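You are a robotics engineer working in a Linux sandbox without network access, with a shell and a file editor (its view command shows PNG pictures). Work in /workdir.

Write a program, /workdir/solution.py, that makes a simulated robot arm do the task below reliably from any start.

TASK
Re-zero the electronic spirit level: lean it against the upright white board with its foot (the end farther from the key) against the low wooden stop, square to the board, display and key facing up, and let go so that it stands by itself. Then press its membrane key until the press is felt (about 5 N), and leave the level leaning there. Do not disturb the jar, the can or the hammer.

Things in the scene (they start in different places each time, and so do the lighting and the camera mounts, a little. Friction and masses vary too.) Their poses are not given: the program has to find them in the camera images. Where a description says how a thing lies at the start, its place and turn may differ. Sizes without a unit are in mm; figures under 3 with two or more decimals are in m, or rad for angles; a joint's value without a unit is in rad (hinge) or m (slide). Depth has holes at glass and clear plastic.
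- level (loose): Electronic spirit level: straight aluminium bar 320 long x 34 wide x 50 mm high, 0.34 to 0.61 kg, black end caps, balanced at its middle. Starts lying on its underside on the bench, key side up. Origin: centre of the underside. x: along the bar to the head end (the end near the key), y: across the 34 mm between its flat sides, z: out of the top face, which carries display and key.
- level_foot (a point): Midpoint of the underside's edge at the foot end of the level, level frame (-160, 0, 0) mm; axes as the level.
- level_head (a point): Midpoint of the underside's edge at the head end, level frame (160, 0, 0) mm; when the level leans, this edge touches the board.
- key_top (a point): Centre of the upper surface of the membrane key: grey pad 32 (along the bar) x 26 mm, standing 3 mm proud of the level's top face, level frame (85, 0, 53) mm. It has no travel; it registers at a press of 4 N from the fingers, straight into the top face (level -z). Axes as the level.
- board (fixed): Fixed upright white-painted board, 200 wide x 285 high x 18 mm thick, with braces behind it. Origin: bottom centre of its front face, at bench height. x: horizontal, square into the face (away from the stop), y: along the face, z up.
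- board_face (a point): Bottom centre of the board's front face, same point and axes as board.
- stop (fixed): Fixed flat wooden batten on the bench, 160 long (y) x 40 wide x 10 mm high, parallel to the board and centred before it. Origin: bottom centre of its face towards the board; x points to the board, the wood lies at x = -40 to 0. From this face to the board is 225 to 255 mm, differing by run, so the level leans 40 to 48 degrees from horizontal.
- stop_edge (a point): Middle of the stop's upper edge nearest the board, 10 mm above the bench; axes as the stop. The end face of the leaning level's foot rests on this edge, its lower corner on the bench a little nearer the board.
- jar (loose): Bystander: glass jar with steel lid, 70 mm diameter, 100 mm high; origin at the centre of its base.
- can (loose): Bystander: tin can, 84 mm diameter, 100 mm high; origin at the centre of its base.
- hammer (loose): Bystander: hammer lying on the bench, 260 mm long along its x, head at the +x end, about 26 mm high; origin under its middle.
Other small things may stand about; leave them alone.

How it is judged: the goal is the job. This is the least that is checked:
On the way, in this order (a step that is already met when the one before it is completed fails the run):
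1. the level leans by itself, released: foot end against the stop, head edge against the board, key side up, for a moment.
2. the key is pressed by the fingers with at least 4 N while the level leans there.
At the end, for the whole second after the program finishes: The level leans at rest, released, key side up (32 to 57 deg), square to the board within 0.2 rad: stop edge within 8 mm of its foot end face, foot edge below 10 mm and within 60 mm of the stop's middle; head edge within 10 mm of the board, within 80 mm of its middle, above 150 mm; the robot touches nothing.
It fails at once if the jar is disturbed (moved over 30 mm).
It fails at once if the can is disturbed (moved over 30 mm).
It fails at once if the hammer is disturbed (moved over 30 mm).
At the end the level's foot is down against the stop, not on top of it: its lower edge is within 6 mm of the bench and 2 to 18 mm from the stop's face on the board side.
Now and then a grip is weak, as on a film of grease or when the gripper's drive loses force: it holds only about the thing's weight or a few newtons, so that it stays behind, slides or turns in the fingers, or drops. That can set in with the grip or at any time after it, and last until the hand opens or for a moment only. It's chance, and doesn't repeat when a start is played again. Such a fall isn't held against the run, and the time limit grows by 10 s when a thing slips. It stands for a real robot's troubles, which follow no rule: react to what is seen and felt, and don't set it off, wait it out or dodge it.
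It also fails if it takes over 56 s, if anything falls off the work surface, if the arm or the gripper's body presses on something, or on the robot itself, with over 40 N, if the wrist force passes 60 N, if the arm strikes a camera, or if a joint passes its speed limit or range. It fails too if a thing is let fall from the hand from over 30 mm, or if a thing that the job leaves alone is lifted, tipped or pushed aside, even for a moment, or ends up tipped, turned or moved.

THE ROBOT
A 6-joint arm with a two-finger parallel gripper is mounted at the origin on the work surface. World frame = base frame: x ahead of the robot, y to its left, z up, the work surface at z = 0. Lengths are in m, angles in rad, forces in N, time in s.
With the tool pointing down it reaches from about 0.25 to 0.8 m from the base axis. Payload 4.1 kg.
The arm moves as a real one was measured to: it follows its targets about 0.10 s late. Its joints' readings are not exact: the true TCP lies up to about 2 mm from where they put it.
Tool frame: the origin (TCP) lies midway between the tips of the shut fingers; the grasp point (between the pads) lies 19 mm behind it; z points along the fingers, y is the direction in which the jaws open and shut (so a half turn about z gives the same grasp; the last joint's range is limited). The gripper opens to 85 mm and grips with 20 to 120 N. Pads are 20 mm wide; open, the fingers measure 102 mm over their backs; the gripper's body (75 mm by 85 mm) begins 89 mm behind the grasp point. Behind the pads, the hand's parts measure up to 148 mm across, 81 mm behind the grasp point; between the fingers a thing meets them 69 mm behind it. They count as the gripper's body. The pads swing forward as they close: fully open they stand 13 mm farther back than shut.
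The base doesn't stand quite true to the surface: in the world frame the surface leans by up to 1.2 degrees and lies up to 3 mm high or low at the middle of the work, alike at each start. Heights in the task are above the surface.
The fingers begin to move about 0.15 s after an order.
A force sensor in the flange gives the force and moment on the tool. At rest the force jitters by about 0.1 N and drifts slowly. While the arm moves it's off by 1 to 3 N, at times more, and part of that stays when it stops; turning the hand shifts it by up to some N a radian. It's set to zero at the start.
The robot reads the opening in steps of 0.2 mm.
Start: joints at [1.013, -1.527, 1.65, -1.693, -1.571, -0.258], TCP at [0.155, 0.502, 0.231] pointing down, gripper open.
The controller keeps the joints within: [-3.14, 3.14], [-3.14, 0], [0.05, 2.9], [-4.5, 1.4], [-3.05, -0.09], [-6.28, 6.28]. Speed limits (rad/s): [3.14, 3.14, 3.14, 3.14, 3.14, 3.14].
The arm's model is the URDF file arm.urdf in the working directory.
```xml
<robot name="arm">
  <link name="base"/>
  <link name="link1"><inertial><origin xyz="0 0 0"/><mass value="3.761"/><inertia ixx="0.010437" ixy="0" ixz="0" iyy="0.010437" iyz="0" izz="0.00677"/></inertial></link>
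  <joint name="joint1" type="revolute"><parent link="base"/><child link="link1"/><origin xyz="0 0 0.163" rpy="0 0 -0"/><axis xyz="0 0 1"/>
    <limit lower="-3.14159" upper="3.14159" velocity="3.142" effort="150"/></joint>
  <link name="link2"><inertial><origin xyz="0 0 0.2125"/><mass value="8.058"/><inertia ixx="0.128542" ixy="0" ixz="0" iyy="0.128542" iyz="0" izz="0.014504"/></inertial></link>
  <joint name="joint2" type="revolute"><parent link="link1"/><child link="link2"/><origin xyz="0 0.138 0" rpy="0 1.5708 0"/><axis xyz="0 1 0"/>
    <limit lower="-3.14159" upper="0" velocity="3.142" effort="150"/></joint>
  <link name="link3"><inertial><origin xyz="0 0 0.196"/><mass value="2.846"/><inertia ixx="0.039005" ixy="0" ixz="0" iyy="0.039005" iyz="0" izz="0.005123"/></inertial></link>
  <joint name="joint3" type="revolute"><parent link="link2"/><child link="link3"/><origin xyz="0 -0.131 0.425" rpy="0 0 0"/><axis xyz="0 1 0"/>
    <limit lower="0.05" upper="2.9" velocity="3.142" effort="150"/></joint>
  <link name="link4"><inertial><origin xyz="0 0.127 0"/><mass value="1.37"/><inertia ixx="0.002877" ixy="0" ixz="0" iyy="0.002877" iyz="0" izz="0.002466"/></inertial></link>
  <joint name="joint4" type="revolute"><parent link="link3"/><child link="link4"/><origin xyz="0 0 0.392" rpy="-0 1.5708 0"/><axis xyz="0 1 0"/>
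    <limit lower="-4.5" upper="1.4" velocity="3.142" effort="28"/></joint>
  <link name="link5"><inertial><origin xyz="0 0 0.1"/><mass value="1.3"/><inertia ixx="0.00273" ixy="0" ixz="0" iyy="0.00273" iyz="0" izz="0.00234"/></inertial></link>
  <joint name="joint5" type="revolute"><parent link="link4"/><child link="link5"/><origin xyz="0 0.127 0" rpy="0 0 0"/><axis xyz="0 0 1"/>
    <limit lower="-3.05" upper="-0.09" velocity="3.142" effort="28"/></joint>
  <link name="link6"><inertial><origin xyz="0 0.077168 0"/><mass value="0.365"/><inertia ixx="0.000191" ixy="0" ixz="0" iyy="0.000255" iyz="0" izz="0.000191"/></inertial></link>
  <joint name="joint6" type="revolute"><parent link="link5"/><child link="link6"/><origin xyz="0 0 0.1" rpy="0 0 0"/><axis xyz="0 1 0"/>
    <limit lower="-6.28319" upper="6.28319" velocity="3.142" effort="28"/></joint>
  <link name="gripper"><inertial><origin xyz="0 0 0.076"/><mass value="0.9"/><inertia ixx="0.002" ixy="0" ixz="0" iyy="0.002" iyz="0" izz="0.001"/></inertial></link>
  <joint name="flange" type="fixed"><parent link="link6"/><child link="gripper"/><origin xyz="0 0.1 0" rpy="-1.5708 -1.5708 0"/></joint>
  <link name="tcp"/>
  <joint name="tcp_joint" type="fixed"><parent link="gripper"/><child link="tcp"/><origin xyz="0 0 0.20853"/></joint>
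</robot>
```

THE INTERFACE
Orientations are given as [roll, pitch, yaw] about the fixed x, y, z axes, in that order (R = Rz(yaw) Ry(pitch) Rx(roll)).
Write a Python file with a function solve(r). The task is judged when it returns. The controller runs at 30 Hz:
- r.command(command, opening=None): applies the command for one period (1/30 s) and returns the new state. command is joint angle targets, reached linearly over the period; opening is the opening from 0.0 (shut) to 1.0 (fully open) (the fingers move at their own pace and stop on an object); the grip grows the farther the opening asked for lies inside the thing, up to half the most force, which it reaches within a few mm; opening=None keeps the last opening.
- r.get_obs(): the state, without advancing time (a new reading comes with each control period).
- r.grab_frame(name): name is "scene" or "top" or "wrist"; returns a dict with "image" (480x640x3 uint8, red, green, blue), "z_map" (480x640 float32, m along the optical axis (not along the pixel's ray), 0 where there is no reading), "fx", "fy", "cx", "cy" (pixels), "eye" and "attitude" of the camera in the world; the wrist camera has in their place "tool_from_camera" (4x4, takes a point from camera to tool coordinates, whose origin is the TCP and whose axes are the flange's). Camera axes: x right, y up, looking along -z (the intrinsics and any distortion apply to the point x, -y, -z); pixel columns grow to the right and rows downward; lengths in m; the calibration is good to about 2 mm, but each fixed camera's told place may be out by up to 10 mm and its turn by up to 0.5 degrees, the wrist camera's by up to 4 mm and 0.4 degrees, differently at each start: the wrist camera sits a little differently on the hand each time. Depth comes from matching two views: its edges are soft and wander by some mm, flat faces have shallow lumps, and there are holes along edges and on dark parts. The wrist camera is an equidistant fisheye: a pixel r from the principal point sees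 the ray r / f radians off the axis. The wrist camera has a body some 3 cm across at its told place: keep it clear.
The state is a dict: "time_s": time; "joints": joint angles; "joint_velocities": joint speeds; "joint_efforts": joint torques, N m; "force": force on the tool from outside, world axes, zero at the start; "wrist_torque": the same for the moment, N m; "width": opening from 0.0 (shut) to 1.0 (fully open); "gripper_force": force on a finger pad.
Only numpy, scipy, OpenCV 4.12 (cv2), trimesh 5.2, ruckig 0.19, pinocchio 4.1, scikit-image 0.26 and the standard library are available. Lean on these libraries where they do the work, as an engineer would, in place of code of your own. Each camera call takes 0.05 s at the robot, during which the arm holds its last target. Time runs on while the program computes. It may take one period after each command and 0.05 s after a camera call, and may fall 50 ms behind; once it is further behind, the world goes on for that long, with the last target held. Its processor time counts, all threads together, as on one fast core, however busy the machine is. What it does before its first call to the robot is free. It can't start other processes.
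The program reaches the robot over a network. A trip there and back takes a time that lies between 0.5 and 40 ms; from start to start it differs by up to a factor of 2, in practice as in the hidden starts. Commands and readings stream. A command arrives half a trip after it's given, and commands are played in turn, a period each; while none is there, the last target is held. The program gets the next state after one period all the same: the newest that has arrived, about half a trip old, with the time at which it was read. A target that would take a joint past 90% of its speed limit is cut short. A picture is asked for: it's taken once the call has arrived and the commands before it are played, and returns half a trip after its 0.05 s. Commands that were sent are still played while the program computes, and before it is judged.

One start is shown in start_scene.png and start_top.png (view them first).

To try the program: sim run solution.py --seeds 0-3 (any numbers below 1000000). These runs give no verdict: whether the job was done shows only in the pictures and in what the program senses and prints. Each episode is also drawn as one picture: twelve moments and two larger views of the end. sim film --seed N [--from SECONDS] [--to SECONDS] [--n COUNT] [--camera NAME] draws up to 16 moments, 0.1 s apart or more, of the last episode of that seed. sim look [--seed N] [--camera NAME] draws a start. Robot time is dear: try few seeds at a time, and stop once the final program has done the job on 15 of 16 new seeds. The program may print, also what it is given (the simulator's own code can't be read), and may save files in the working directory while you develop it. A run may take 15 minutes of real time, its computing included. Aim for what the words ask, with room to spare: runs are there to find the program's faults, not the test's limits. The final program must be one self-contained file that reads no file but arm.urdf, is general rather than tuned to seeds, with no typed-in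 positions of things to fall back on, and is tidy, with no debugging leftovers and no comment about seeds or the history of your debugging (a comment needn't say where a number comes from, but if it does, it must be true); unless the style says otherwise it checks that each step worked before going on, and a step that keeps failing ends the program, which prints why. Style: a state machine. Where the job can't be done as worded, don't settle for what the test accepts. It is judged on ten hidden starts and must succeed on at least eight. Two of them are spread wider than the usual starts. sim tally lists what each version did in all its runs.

View /workdir/start_scene.png

View /workdir/start_top.png

```bash
cd /workdir; ls -la; cat arm.urdf | head -60; sim --help; nproc; python -V
```

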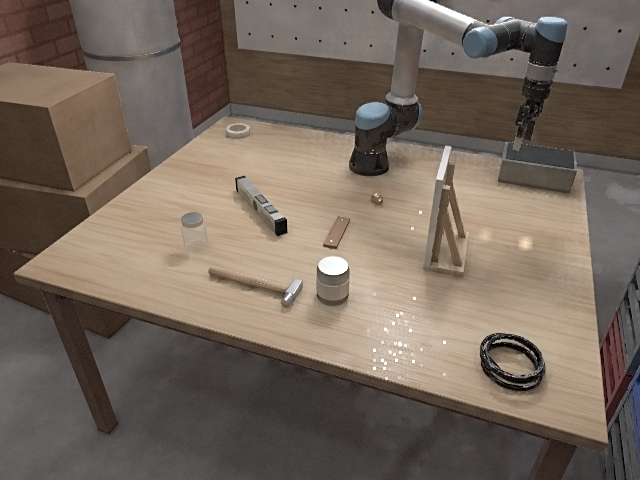

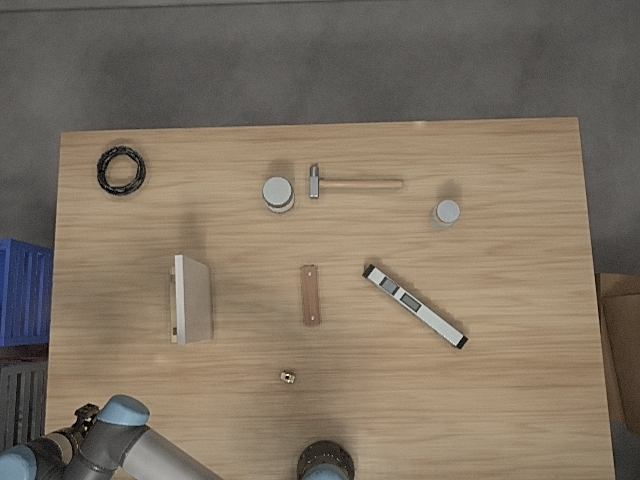

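```text
total 852
drwxr-xr-x  3 agent agent   4096 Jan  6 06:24 .
drwxr-xr-x 23 root  root    4096 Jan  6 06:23 ..
-rw-r--r--  1 agent agent   2854 Jan  1  1970 arm.urdf
drwxr-xr-x  2 agent agent   4096 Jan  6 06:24 pics
-rw-r--r--  1 agent agent 419461 Jan  1  1970 start_scene.png
-rw-r--r--  1 agent agent 432339 Jan  1  1970 start_top.png
<robot name="arm">
  <link name="base"/>
  <link name="link1"><inertial><origin xyz="0 0 0"/><mass value="3.761"/><inertia ixx="0.010437" ixy="0" ixz="0" iyy="0.010437" iyz="0" izz="0.00677"/></inertial></link>
  <joint name="joint1" type="revolute"><parent link="base"/><child link="link1"/><origin xyz="0 0 0.163" rpy="0 0 -0"/><axis xyz="0 0 1"/>
    <limit lower="-3.14159" upper="3.14159" velocity="3.142" effort="150"/></joint>
  <link name="link2"><inertial><origin xyz="0 0 0.2125"/><mass value="8.058"/><inertia ixx="0.128542" ixy="0" ixz="0" iyy="0.128542" iyz="0" izz="0.014504"/></inertial></link>
  <joint name="joint2" type="revolute"><parent link="link1"/><child link="link2"/><origin xyz="0 0.138 0" rpy="0 1.5708 0"/><axis xyz="0 1 0"/>
    <limit lower="-3.14159" upper="0" velocity="3.142" effort="150"/></joint>
  <link name="link3"><inertial><origin xyz="0 0 0.196"/><mass value="2.846"/><inertia ixx="0.039005" ixy="0" ixz="0" iyy="0.039005" iyz="0" izz="0.005123"/></inertial></link>
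  <joint name="joint3" type="revolute"><parent link="link2"/><child link="link3"/><origin xyz="0 -0.131 0.425" rpy="0 0 0"/><axis xyz="0 1 0"/>
    <limit lower="0.05" upper="2.9" velocity="3.142" effort="150"/></joint>
  <link name="link4"><inertial><origin xyz="0 0.127 0"/><mass value="1.37"/><inertia ixx="0.002877" ixy="0" ixz="0" iyy="0.002877" iyz="0" izz="0.002466"/></inertial></link>
  <joint name="joint4" type="revolute"><parent link="link3"/><child link="link4"/><origin xyz="0 0 0.392" rpy="-0 1.5708 0"/><axis xyz="0 1 0"/>
    <limit lower="-4.5" upper="1.4" velocity="3.142" effort="28"/></joint>
  <link name="link5"><inertial><origin xyz="0 0 0.1"/><mass value="1.3"/><inertia ixx="0.00273" ixy="0" ixz="0" iyy="0.00273" iyz="0" izz="0.00234"/></inertial></link>
  <joint name="joint5" type="revolute"><parent link="link4"/><child link="link5"/><origin xyz="0 0.127 0" rpy="0 0 0"/><axis xyz="0 0 1"/>
    <limit lower="-3.05" upper="-0.09" velocity="3.142" effort="28"/></joint>
  <link name="link6"><inertial><origin xyz="0 0.077168 0"/><mass value="0.365"/><inertia ixx="0.000191" ixy="0" ixz="0" iyy="0.000255" iyz="0" izz="0.000191"/></inertial></link>
  <joint name="joint6" type="revolute"><parent link="link5"/><child link="link6"/><origin xyz="0 0 0.1" rpy="0 0 0"/><axis xyz="0 1 0"/>
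    <limit lower="-6.28319" upper="6.28319" velocity="3.142" effort="28"/></joint>
  <link name="gripper"><inertial><origin xyz="0 0 0.076"/><mass value="0.9"/><inertia ixx="0.002" ixy="0" ixz="0" iyy="0.002" iyz="0" izz="0.001"/></inertial></link>
  <joint name="flange" type="fixed"><parent link="link6"/><child link="gripper"/><origin xyz="0 0.1 0" rpy="-1.5708 -1.5708 0"/></joint>
  <link name="tcp"/>
  <joint name="tcp_joint" type="fixed"><parent link="gripper"/><child link="tcp"/><origin xyz="0 0 0.20853"/></joint>
</robot>usage: sim [-h] {run,look,film,tally} ...

positional arguments:
  {run,look,film,tally}

options:
  -h, --help            show this help message and exit
4
Python 3.13.15
```

```bash
cd /workdir; sim run -h; sim look -h; sim film -h; for s in 1 2 3 4 5 6 7 8 9 10 11 12; do sim look --seed $s --camera top; done; ls pics
```

```text
usage: sim run [-h] [--seeds SEEDS] [--film] program

positional arguments:
  program

options:
  -h, --help     show this help message and exit
  --seeds SEEDS
  --film
usage: sim look [-h] [--seed SEED] [--camera CAMERA]

options:
  -h, --help       show this help message and exit
  --seed SEED
  --camera CAMERA
usage: sim film [-h] [--seed SEED] [--from START] [--to STOP] [--n N]
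                [--camera CAMERA]

options:
  -h, --help       show this help message and exit
  --seed SEED
  --from START
  --to STOP
  --n N
  --camera CAMERA
picture: /workdir/pics/look_1.png
picture: /workdir/pics/look_2.png
picture: /workdir/pics/look_3.png
picture: /workdir/pics/look_4.png
picture: /workdir/pics/look_5.png
picture: /workdir/pics/look_6.png
picture: /workdir/pics/look_7.png
picture: /workdir/pics/look_8.png
picture: /workdir/pics/look_9.png
picture: /workdir/pics/look_10.png
picture: /workdir/pics/look_11.png
picture: /workdir/pics/look_12.png
look_1.png
look_10.png
look_11.png
look_12.png
look_2.png
look_3.png
look_4.png
look_5.png
look_6.png
look_7.png
look_8.png
look_9.png
```

```bash
cd /workdir; python -c "
import cv2,numpy as np
ims=[cv2.imread(f'pics/look_{i}.png') for i in range(1,13)]
print(ims[0].shape)
ims=[cv2.resize(i,(533,400)) for i in ims]
cv2.imwrite('pics/m.png',np.vstack([np.hstack(ims[i*3:i*3+3]) for i in range(4)]))"
```

View /workdir/pics/m.png

```text
(480, 640, 3)
```

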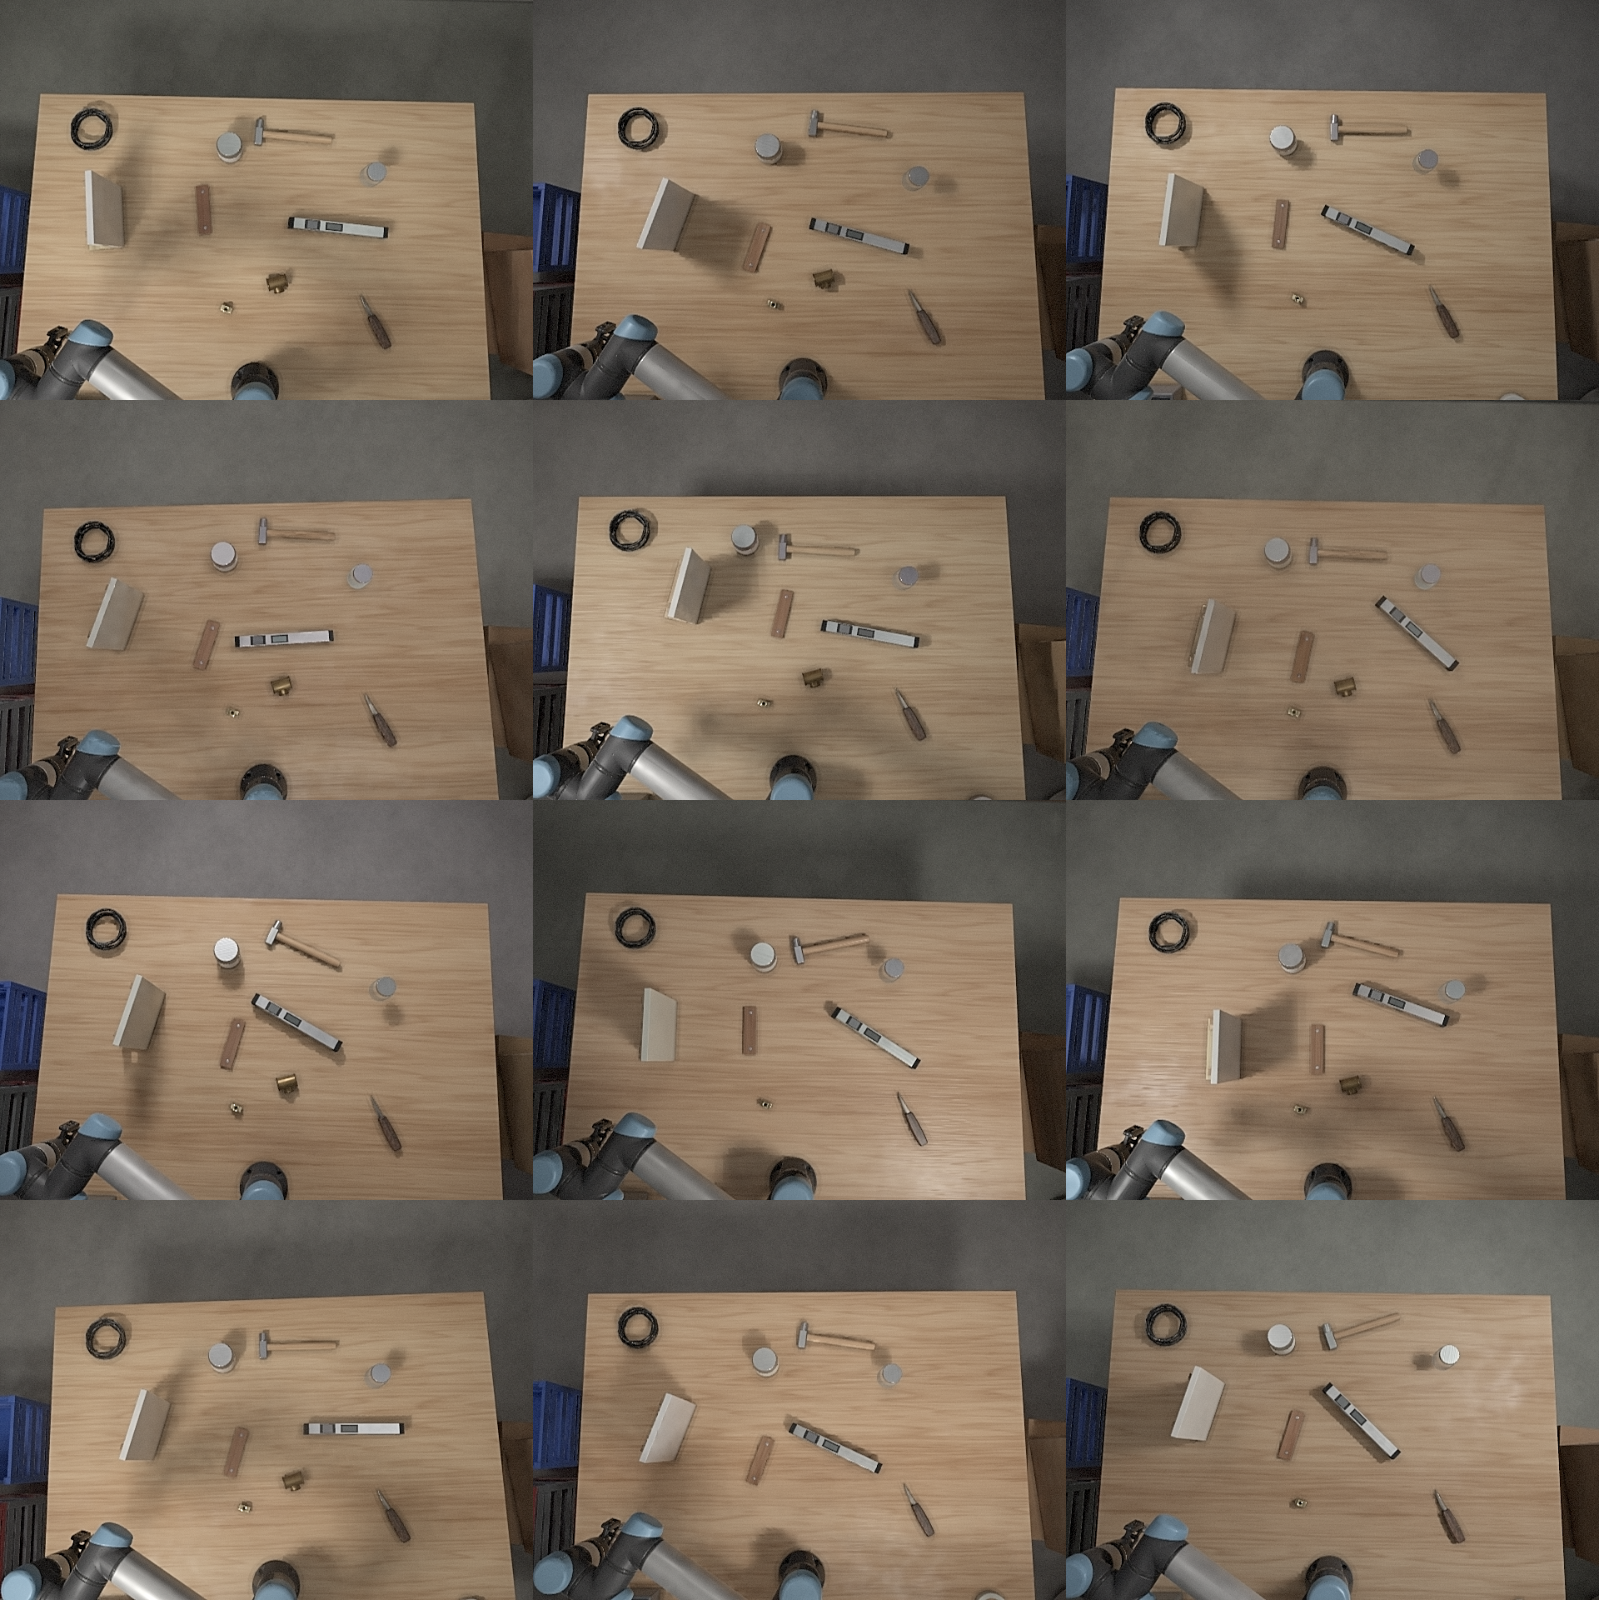

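```bash
mkdir -p /workdir/dev && cd /workdir && cat > dev/cap0.py <<'E'
import pickle, time, numpy as np
def solve(r):
    o=r.get_obs(); print(o)
    d={n:r.grab_frame(n) for n in ("scene","top","wrist")}
    d['obs']=o
    for n in ("scene","top","wrist"):
        print(n,{k:v for k,v in d[n].items() if k not in('image','z_map')})
    pickle.dump(d,open('/workdir/dev/c0.pkl','wb'))
E
sim run dev/cap0.py --seeds 1; python -c "
import pickle,cv2,numpy as np
d=pickle.load(open('dev/c0.pkl','rb'))
rows=[]
for n in ('scene','top','wrist'):
    z=d[n]['z_map'];v=z[z>0];lo,hi=np.percentile(v,[1,70])
    c=cv2.applyColorMap((np.clip((z-lo)/(hi-lo),0,1)*255).astype('uint8'),cv2.COLORMAP_TURBO);c[z==0]=0
    rows.append(np.hstack([d[n]['image'][...,::-1],c]))
cv2.imwrite('pics/m.png',np.vstack(rows))"
```

View /workdir/pics/m.png

```text
seed 1: ran (1.5 s)
  peaks (forces smoothed over 0.04 s; joint_speed as a share of its limit): {'wrist_N': 0.03, 'joint_speed': 0.0}
  printed:
    {'time_s': 0.0, 'joints': array([ 1.012908, -1.527084,  1.649604, -1.693224, -1.570788, -0.258084]), 'joint_velocities': array([ 2.47749651e-05,  3.74936813e-04, -1.32483080e-03, -7.01003650e-05,
            1.23536254e-03,  9.75305489e-04]), 'joint_efforts': array([-7.63443911e-02, -2.51059347e+01, -2.29299168e+01, -2.50939178e+00,
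           -5.34292179e-03,  7.02243522e-03]), 'force': array([0., 0., 0.]), 'wrist_torque': array([0.00991528, 0.00660981, 0.00373619]), 'gripper_force': 0.0, 'width': 0.9994730679156908}
    scene {'fx': 519.3305732816302, 'fy': 519.3305732816302, 'cx': 316.505356580181, 'cy': 236.3831479455307, 'eye': array([1.68840559, 0.40673689, 0.92267392]), 'attitude': array([0.91807136, 0.00739044, 1.93853768])}
    top {'fx': 541.2385878148028, 'fy': 541.2385878148028, 'cx': 317.34177346321286, 'cy': 233.935725774894, 'eye': array([0.39142396, 0.00321775, 1.48660518]), 'attitude': array([ 0.14153243, -0.01031985, -1.55638927])}
    wrist {'fx': 384.74508972791506, 'fy': 384.74508972791506, 'cx': 315.44228315514044, 'cy': 238.59399664472622, 'tool_from_camera': array([[ 4.77921595e-04,  9.65550660e-01,  2.60214709e-01,
             7.77514637e-02],
           [ 9.99999720e-01, -6.11454530e-04,  4.32215629e-04,
             1.80719144e-03],
           [ 5.76435548e-04,  2.60214429e-01, -9.65550682e-01,
            -1.87298992e-01],
           [ 0.00000000e+00,  0.00000000e+00,  0.00000000e+00,
             1.00000000e+00]])}
1 run
```

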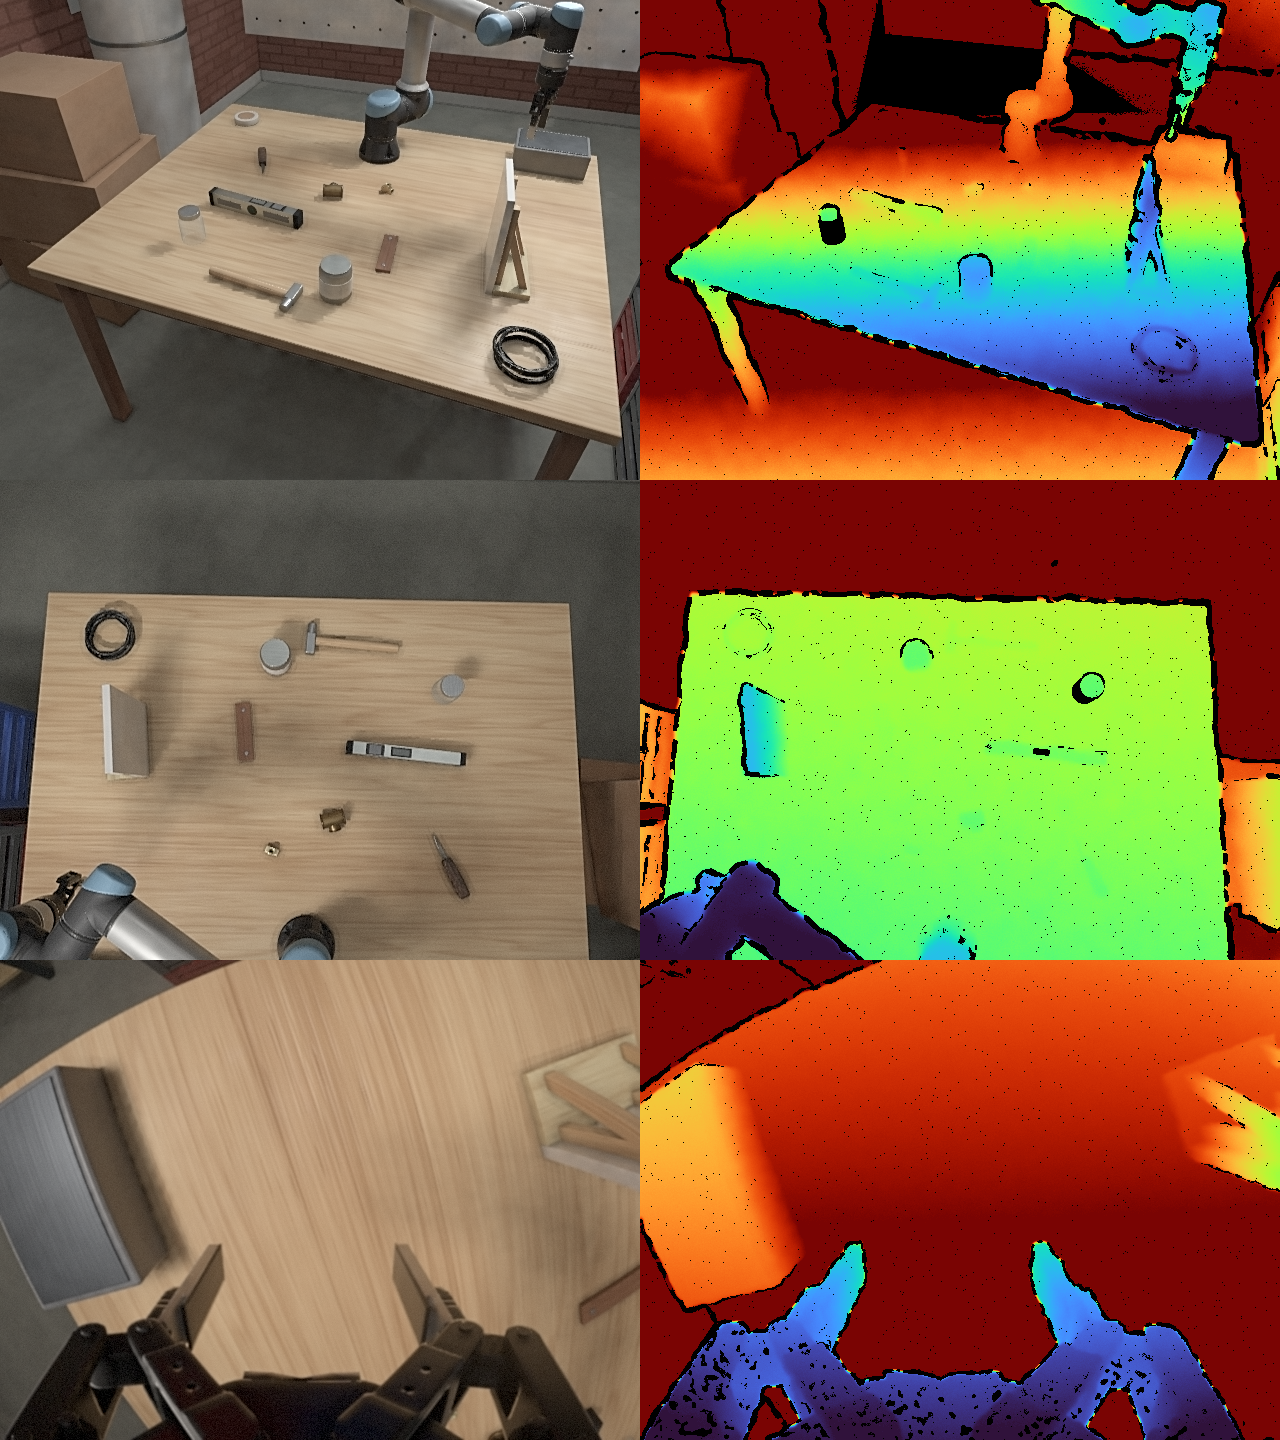

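```bash
cd /workdir && cat > dev/v.py <<'E'
import pickle,cv2,numpy as np
from scipy.spatial.transform import Rotation as Rot
d=pickle.load(open('dev/c0.pkl','rb'))
out=[]
for n in ('top','scene'):
    f=d[n];z=f['z_map'];v,u=np.mgrid[:480,:640]
    P=np.stack([(u-f['cx'])/f['fx']*z,-(v-f['cy'])/f['fy']*z,-z],-1)@Rot.from_euler('xyz',f['attitude']).as_matrix().T+f['eye']
    m=(z>0)&(abs(P[...,2])<.03)&(P[...,0]>.1)&(P[...,0]<.9)&(abs(P[...,1])<.6)
    for i in range(5):
        c=np.linalg.lstsq(np.c_[P[m][:,:2],np.ones(m.sum())],P[m][:,2],rcond=None)[0]
        h=P[...,2]-P[...,:2]@c[:2]-c[2]; m&=abs(h)<.008
    print(c,h[m].std())
    im=cv2.applyColorMap((np.clip((h+.01)/.07,0,1)*255).astype('uint8'),cv2.COLORMAP_TURBO);im[z==0]=0
    out.append(cv2.resize(im[100:400],None,fx=2,fy=2,interpolation=0))
cv2.imwrite('pics/m.png',np.vstack(out))
import pinocchio as pin
m=pin.buildModelFromUrdf('arm.urdf');da=m.createData();pin.framesForwardKinematics(m,da,d['obs']['joints']);print(da.oMf[m.getFrameId('tcp')])
E
python dev/v.py
```

View /workdir/pics/m.png

```text
[-0.00293763  0.0144464   0.00355302] 0.0035391482373966976
[ 0.00032507  0.01097742 -0.00914742] 0.0031105021287733143
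  R =
     0.29533     0.955395 -5.63215e-05
    0.955395     -0.29533 -8.12369e-05
-9.42467e-05 -2.98176e-05           -1
  p =  0.15504 0.501579 0.231145
```

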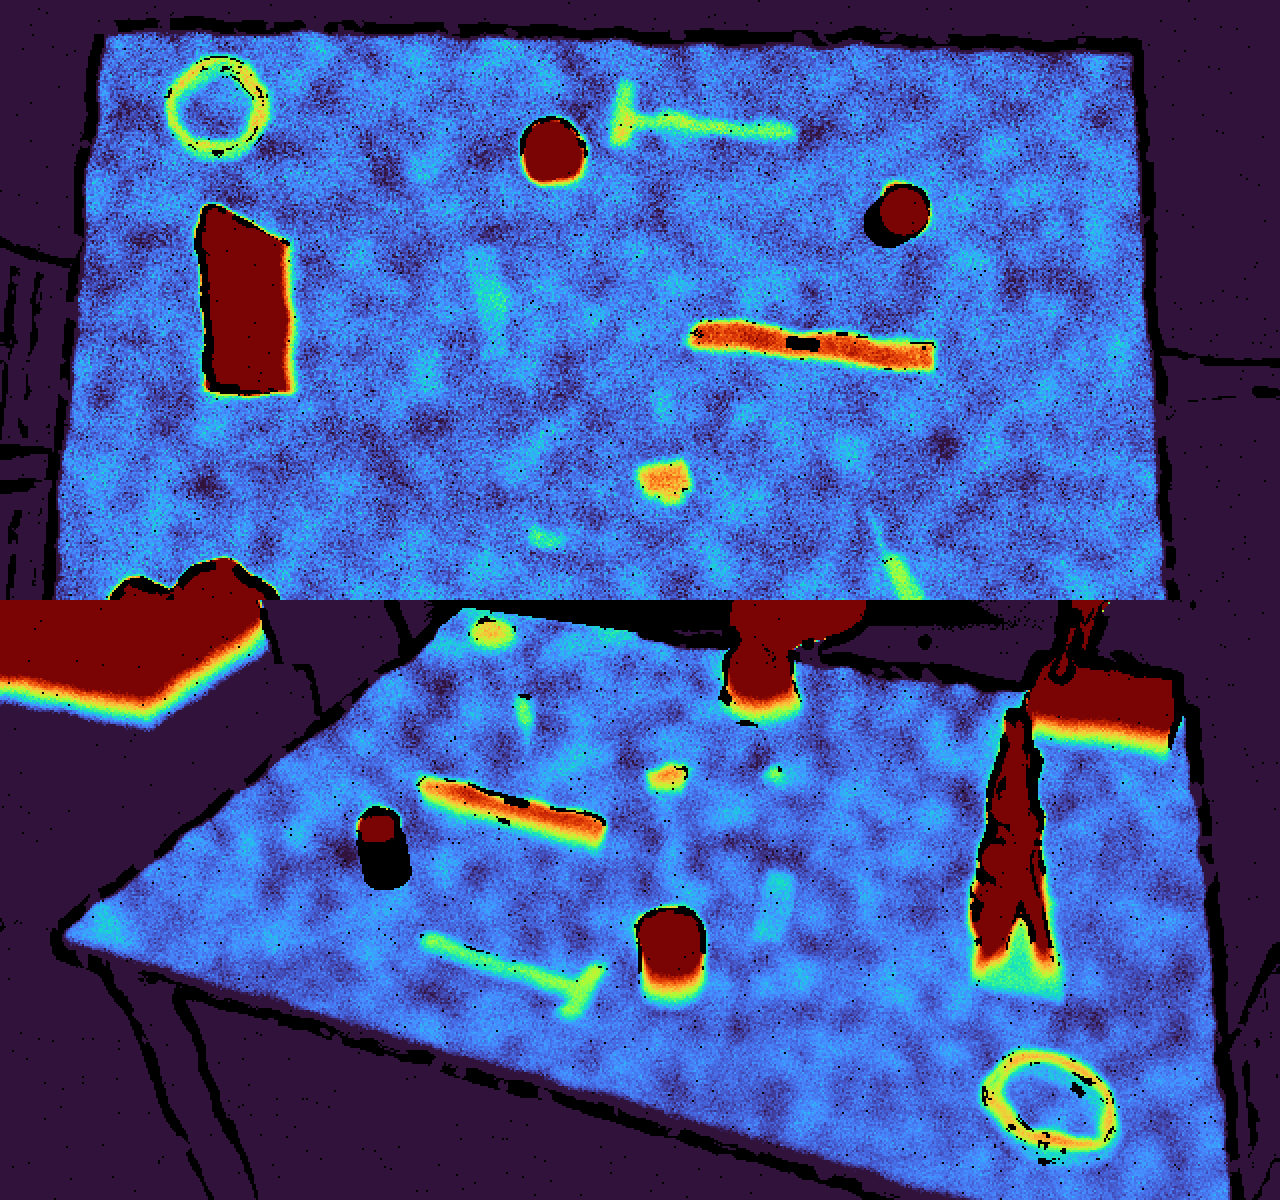

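```bash
cd /workdir && cat > dev/cap1.py <<'E'
import pickle, time, numpy as np, cv2, pinocchio as pin
from scipy.spatial.transform import Rotation as Rot
M=pin.buildModelFromUrdf('arm.urdf');D=M.createData();F=M.getFrameId('tcp')
def fk(q):
    pin.framesForwardKinematics(M,D,q);return D.oMf[F].homogeneous.copy()
def ik(T,q):
    q=q.copy();G=pin.SE3(T)
    for i in range(50):
        J=pin.computeFrameJacobian(M,D,q,F);pin.framesForwardKinematics(M,D,q)
        e=pin.log6(D.oMf[F].actInv(G)).vector
        if np.linalg.norm(e)<1e-6:break
        q+=np.linalg.solve(J.T@J+1e-6*np.eye(6),J.T@e)
    return q
def down(p,yaw):
    T=np.eye(4);c,s=np.cos(yaw),np.sin(yaw);T[:3,:3]=[[c,s,0],[s,-c,0],[0,0,-1]];T[:3,3]=p;return T
def solve(r):
    o=r.get_obs();S={'q':o['joints'].copy()};log=[];fr={}
    def cmd(q,op=None):
        o=r.command(q,op);S['q']=q;log.append((o,q));return o
    def move(T,t,op=None):
        A=fk(S['q']);w=Rot.from_matrix(A[:3,:3].T@T[:3,:3]).as_rotvec();n=int(t*30)
        for i in range(1,n+1):
            s=i/n;s=s**3*(10-15*s+6*s*s);X=np.eye(4);X[:3,:3]=A[:3,:3]@Rot.from_rotvec(w*s).as_matrix();X[:3,3]=A[:3,3]*(1-s)+T[:3,3]*s
            cmd(ik(X,S['q']),op)
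    def wait(n,op=None):
        for i in range(n):cmd(S['q'],op)
    def snap(k,c='wrist'):
        wait(8);f=r.grab_frame(c);f['T']=fk(r.get_obs()['joints']);fr[k]=f;print(k,r.get_obs()['time_s'],len(log))
    snap('top','top');snap('scene','scene')
    f=fr['top'];z=f['z_map'];v,u=np.mgrid[:480,:640]
    P=np.stack([(u-f['cx'])/f['fx']*z,-(v-f['cy'])/f['fy']*z,-z],-1)@Rot.from_euler('xyz',f['attitude']).as_matrix().T+f['eye']
    m=(z>0)&(abs(P[...,2])<.03)&(P[...,0]>.1)&(P[...,0]<.9)&(abs(P[...,1])<.6)
    for i in range(5):
        c=np.linalg.lstsq(np.c_[P[m][:,:2],np.ones(m.sum())],P[m][:,2],rcond=None)[0]
        h=P[...,2]-P[...,:2]@c[:2]-c[2]; m&=abs(h)<.008
    def comps(m):
        n,l=cv2.connectedComponents(cv2.morphologyEx(m.astype('uint8'),cv2.MORPH_CLOSE,np.ones((3,3))))
        for i in range(1,n):
            p=P[(l==i)&m][:,:2]
            if len(p)>100:
                mu=p.mean(0);V=np.linalg.svd(p-mu,full_matrices=False)[2];e=(p-mu)@V.T
                yield mu+V[0]*(e[:,0].max()+e[:,0].min())/2,V[0],np.ptp(e,axis=0)
    L=[x for x in comps((z>0)&(h>.035)&(h<.07)) if .29<x[2][0]<.35 and x[2][1]<.06 and x[0][0]>.2];print(L)
    B=[x for x in comps((z>0)&(h>.2)&(h<.3)) if .17<x[2][0]<.23 and x[2][1]<.06 and x[0][0]>.3];print(B)
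    lc,ld,_=L[0];ld=ld*np.sign(ld[1]);bc,bd,_=B[0];n=np.array([-bd[1],bd[0]]);n*=np.sign(n[1])
    ly,by=np.arctan2(ld[1],ld[0]),np.arctan2(n[1],n[0])
    T=fk(S['q']);T[:3,3]=[.2,.35,.36];move(T,1)
    move(down([*(bc-n*.22),.30],by),1.8);snap('s1')
    move(down([*(bc-n*.25),.17],by),1);snap('s2')
    move(down([*(bc-n*.30),.08],by),1);snap('s3')
    move(down([*(lc-ld*.03),.25],ly),1.5);snap('l1')
    move(down([*(lc),.13],ly),1);snap('l2')
    zb=lc@c[:2]+c[2]
    move(down([*lc,zb+.012],ly),1.2);snap('l3')
    wait(30,0.);snap('g')
    move(down([*lc,zb+.06],ly),1);snap('h');wait(15)
    move(down([*lc,zb+.015],ly),1)
    T=fk(S['q']);f0=r.get_obs()['force']
    for i in range(100):
        T[2,3]-=.005/30;o=cmd(ik(T,S['q']))
        if o['force'][2]-f0[2]>10:break
    wait(15);wait(25,1.)
    move(down([*lc,.12],ly),1,1.);wait(25,0.);snap('shut')
    kp=lc+ld*.085
    move(down([*kp,zb+.063],ly),1);snap('k')
    T=fk(S['q']);f0=r.get_obs()['force']
    for i in range(150):
        T[2,3]-=.005/30;o=cmd(ik(T,S['q']))
        if o['force'][2]-f0[2]>3:break
    wait(15)
    move(down([*kp,.12],ly),1)
    pickle.dump((fr,log),open('/workdir/dev/c1_%d.pkl'%(lc[0]*1000),'wb'))
E
sim run dev/cap1.py --seeds 1; ls dev; python -c "
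import pickle,cv2,numpy as np,glob
fr,log=pickle.load(open(glob.glob('dev/c1_*')[0],'rb'))
ims=[fr[k]['image'][...,::-1] for k in 's1 s2 s3 l1 l2 l3 h shut k'.split()]
cv2.imwrite('pics/m.png',np.vstack([np.hstack(ims[i*3:i*3+3]) for i in range(3)]))"
```

View /workdir/pics/m.png

```text
seed 1: ran (25.33 s, 0.09 s of it while the program computed)
  peaks (forces smoothed over 0.04 s; joint_speed as a share of its limit): {'wrist_N': 11.8, 'joint_speed': 0.33}
  printed:
    top 0.325 8
    scene 0.6583 16
    [(array([ 0.49603328, -0.24781165]), array([-0.08725535, -0.99618598]), array([0.32197382, 0.03852439]))]
    [(array([0.52581423, 0.45402209]), array([-0.99134035, -0.13131757]), array([0.20039831, 0.04890719]))]
    s1 3.8833 108
    s2 5.2167 146
    s3 6.55 184
    l1 8.3833 237
    l2 9.7167 275
    l3 11.25 319
    g 12.5833 357
    h 13.9167 395
    shut 19.55 562
    k 20.8833 600
seed 1 drawn, picture: /workdir/pics/film_2_1.png
1 run
c0.pkl
c1_496.pkl
cap0.py
cap1.py
v.py
```

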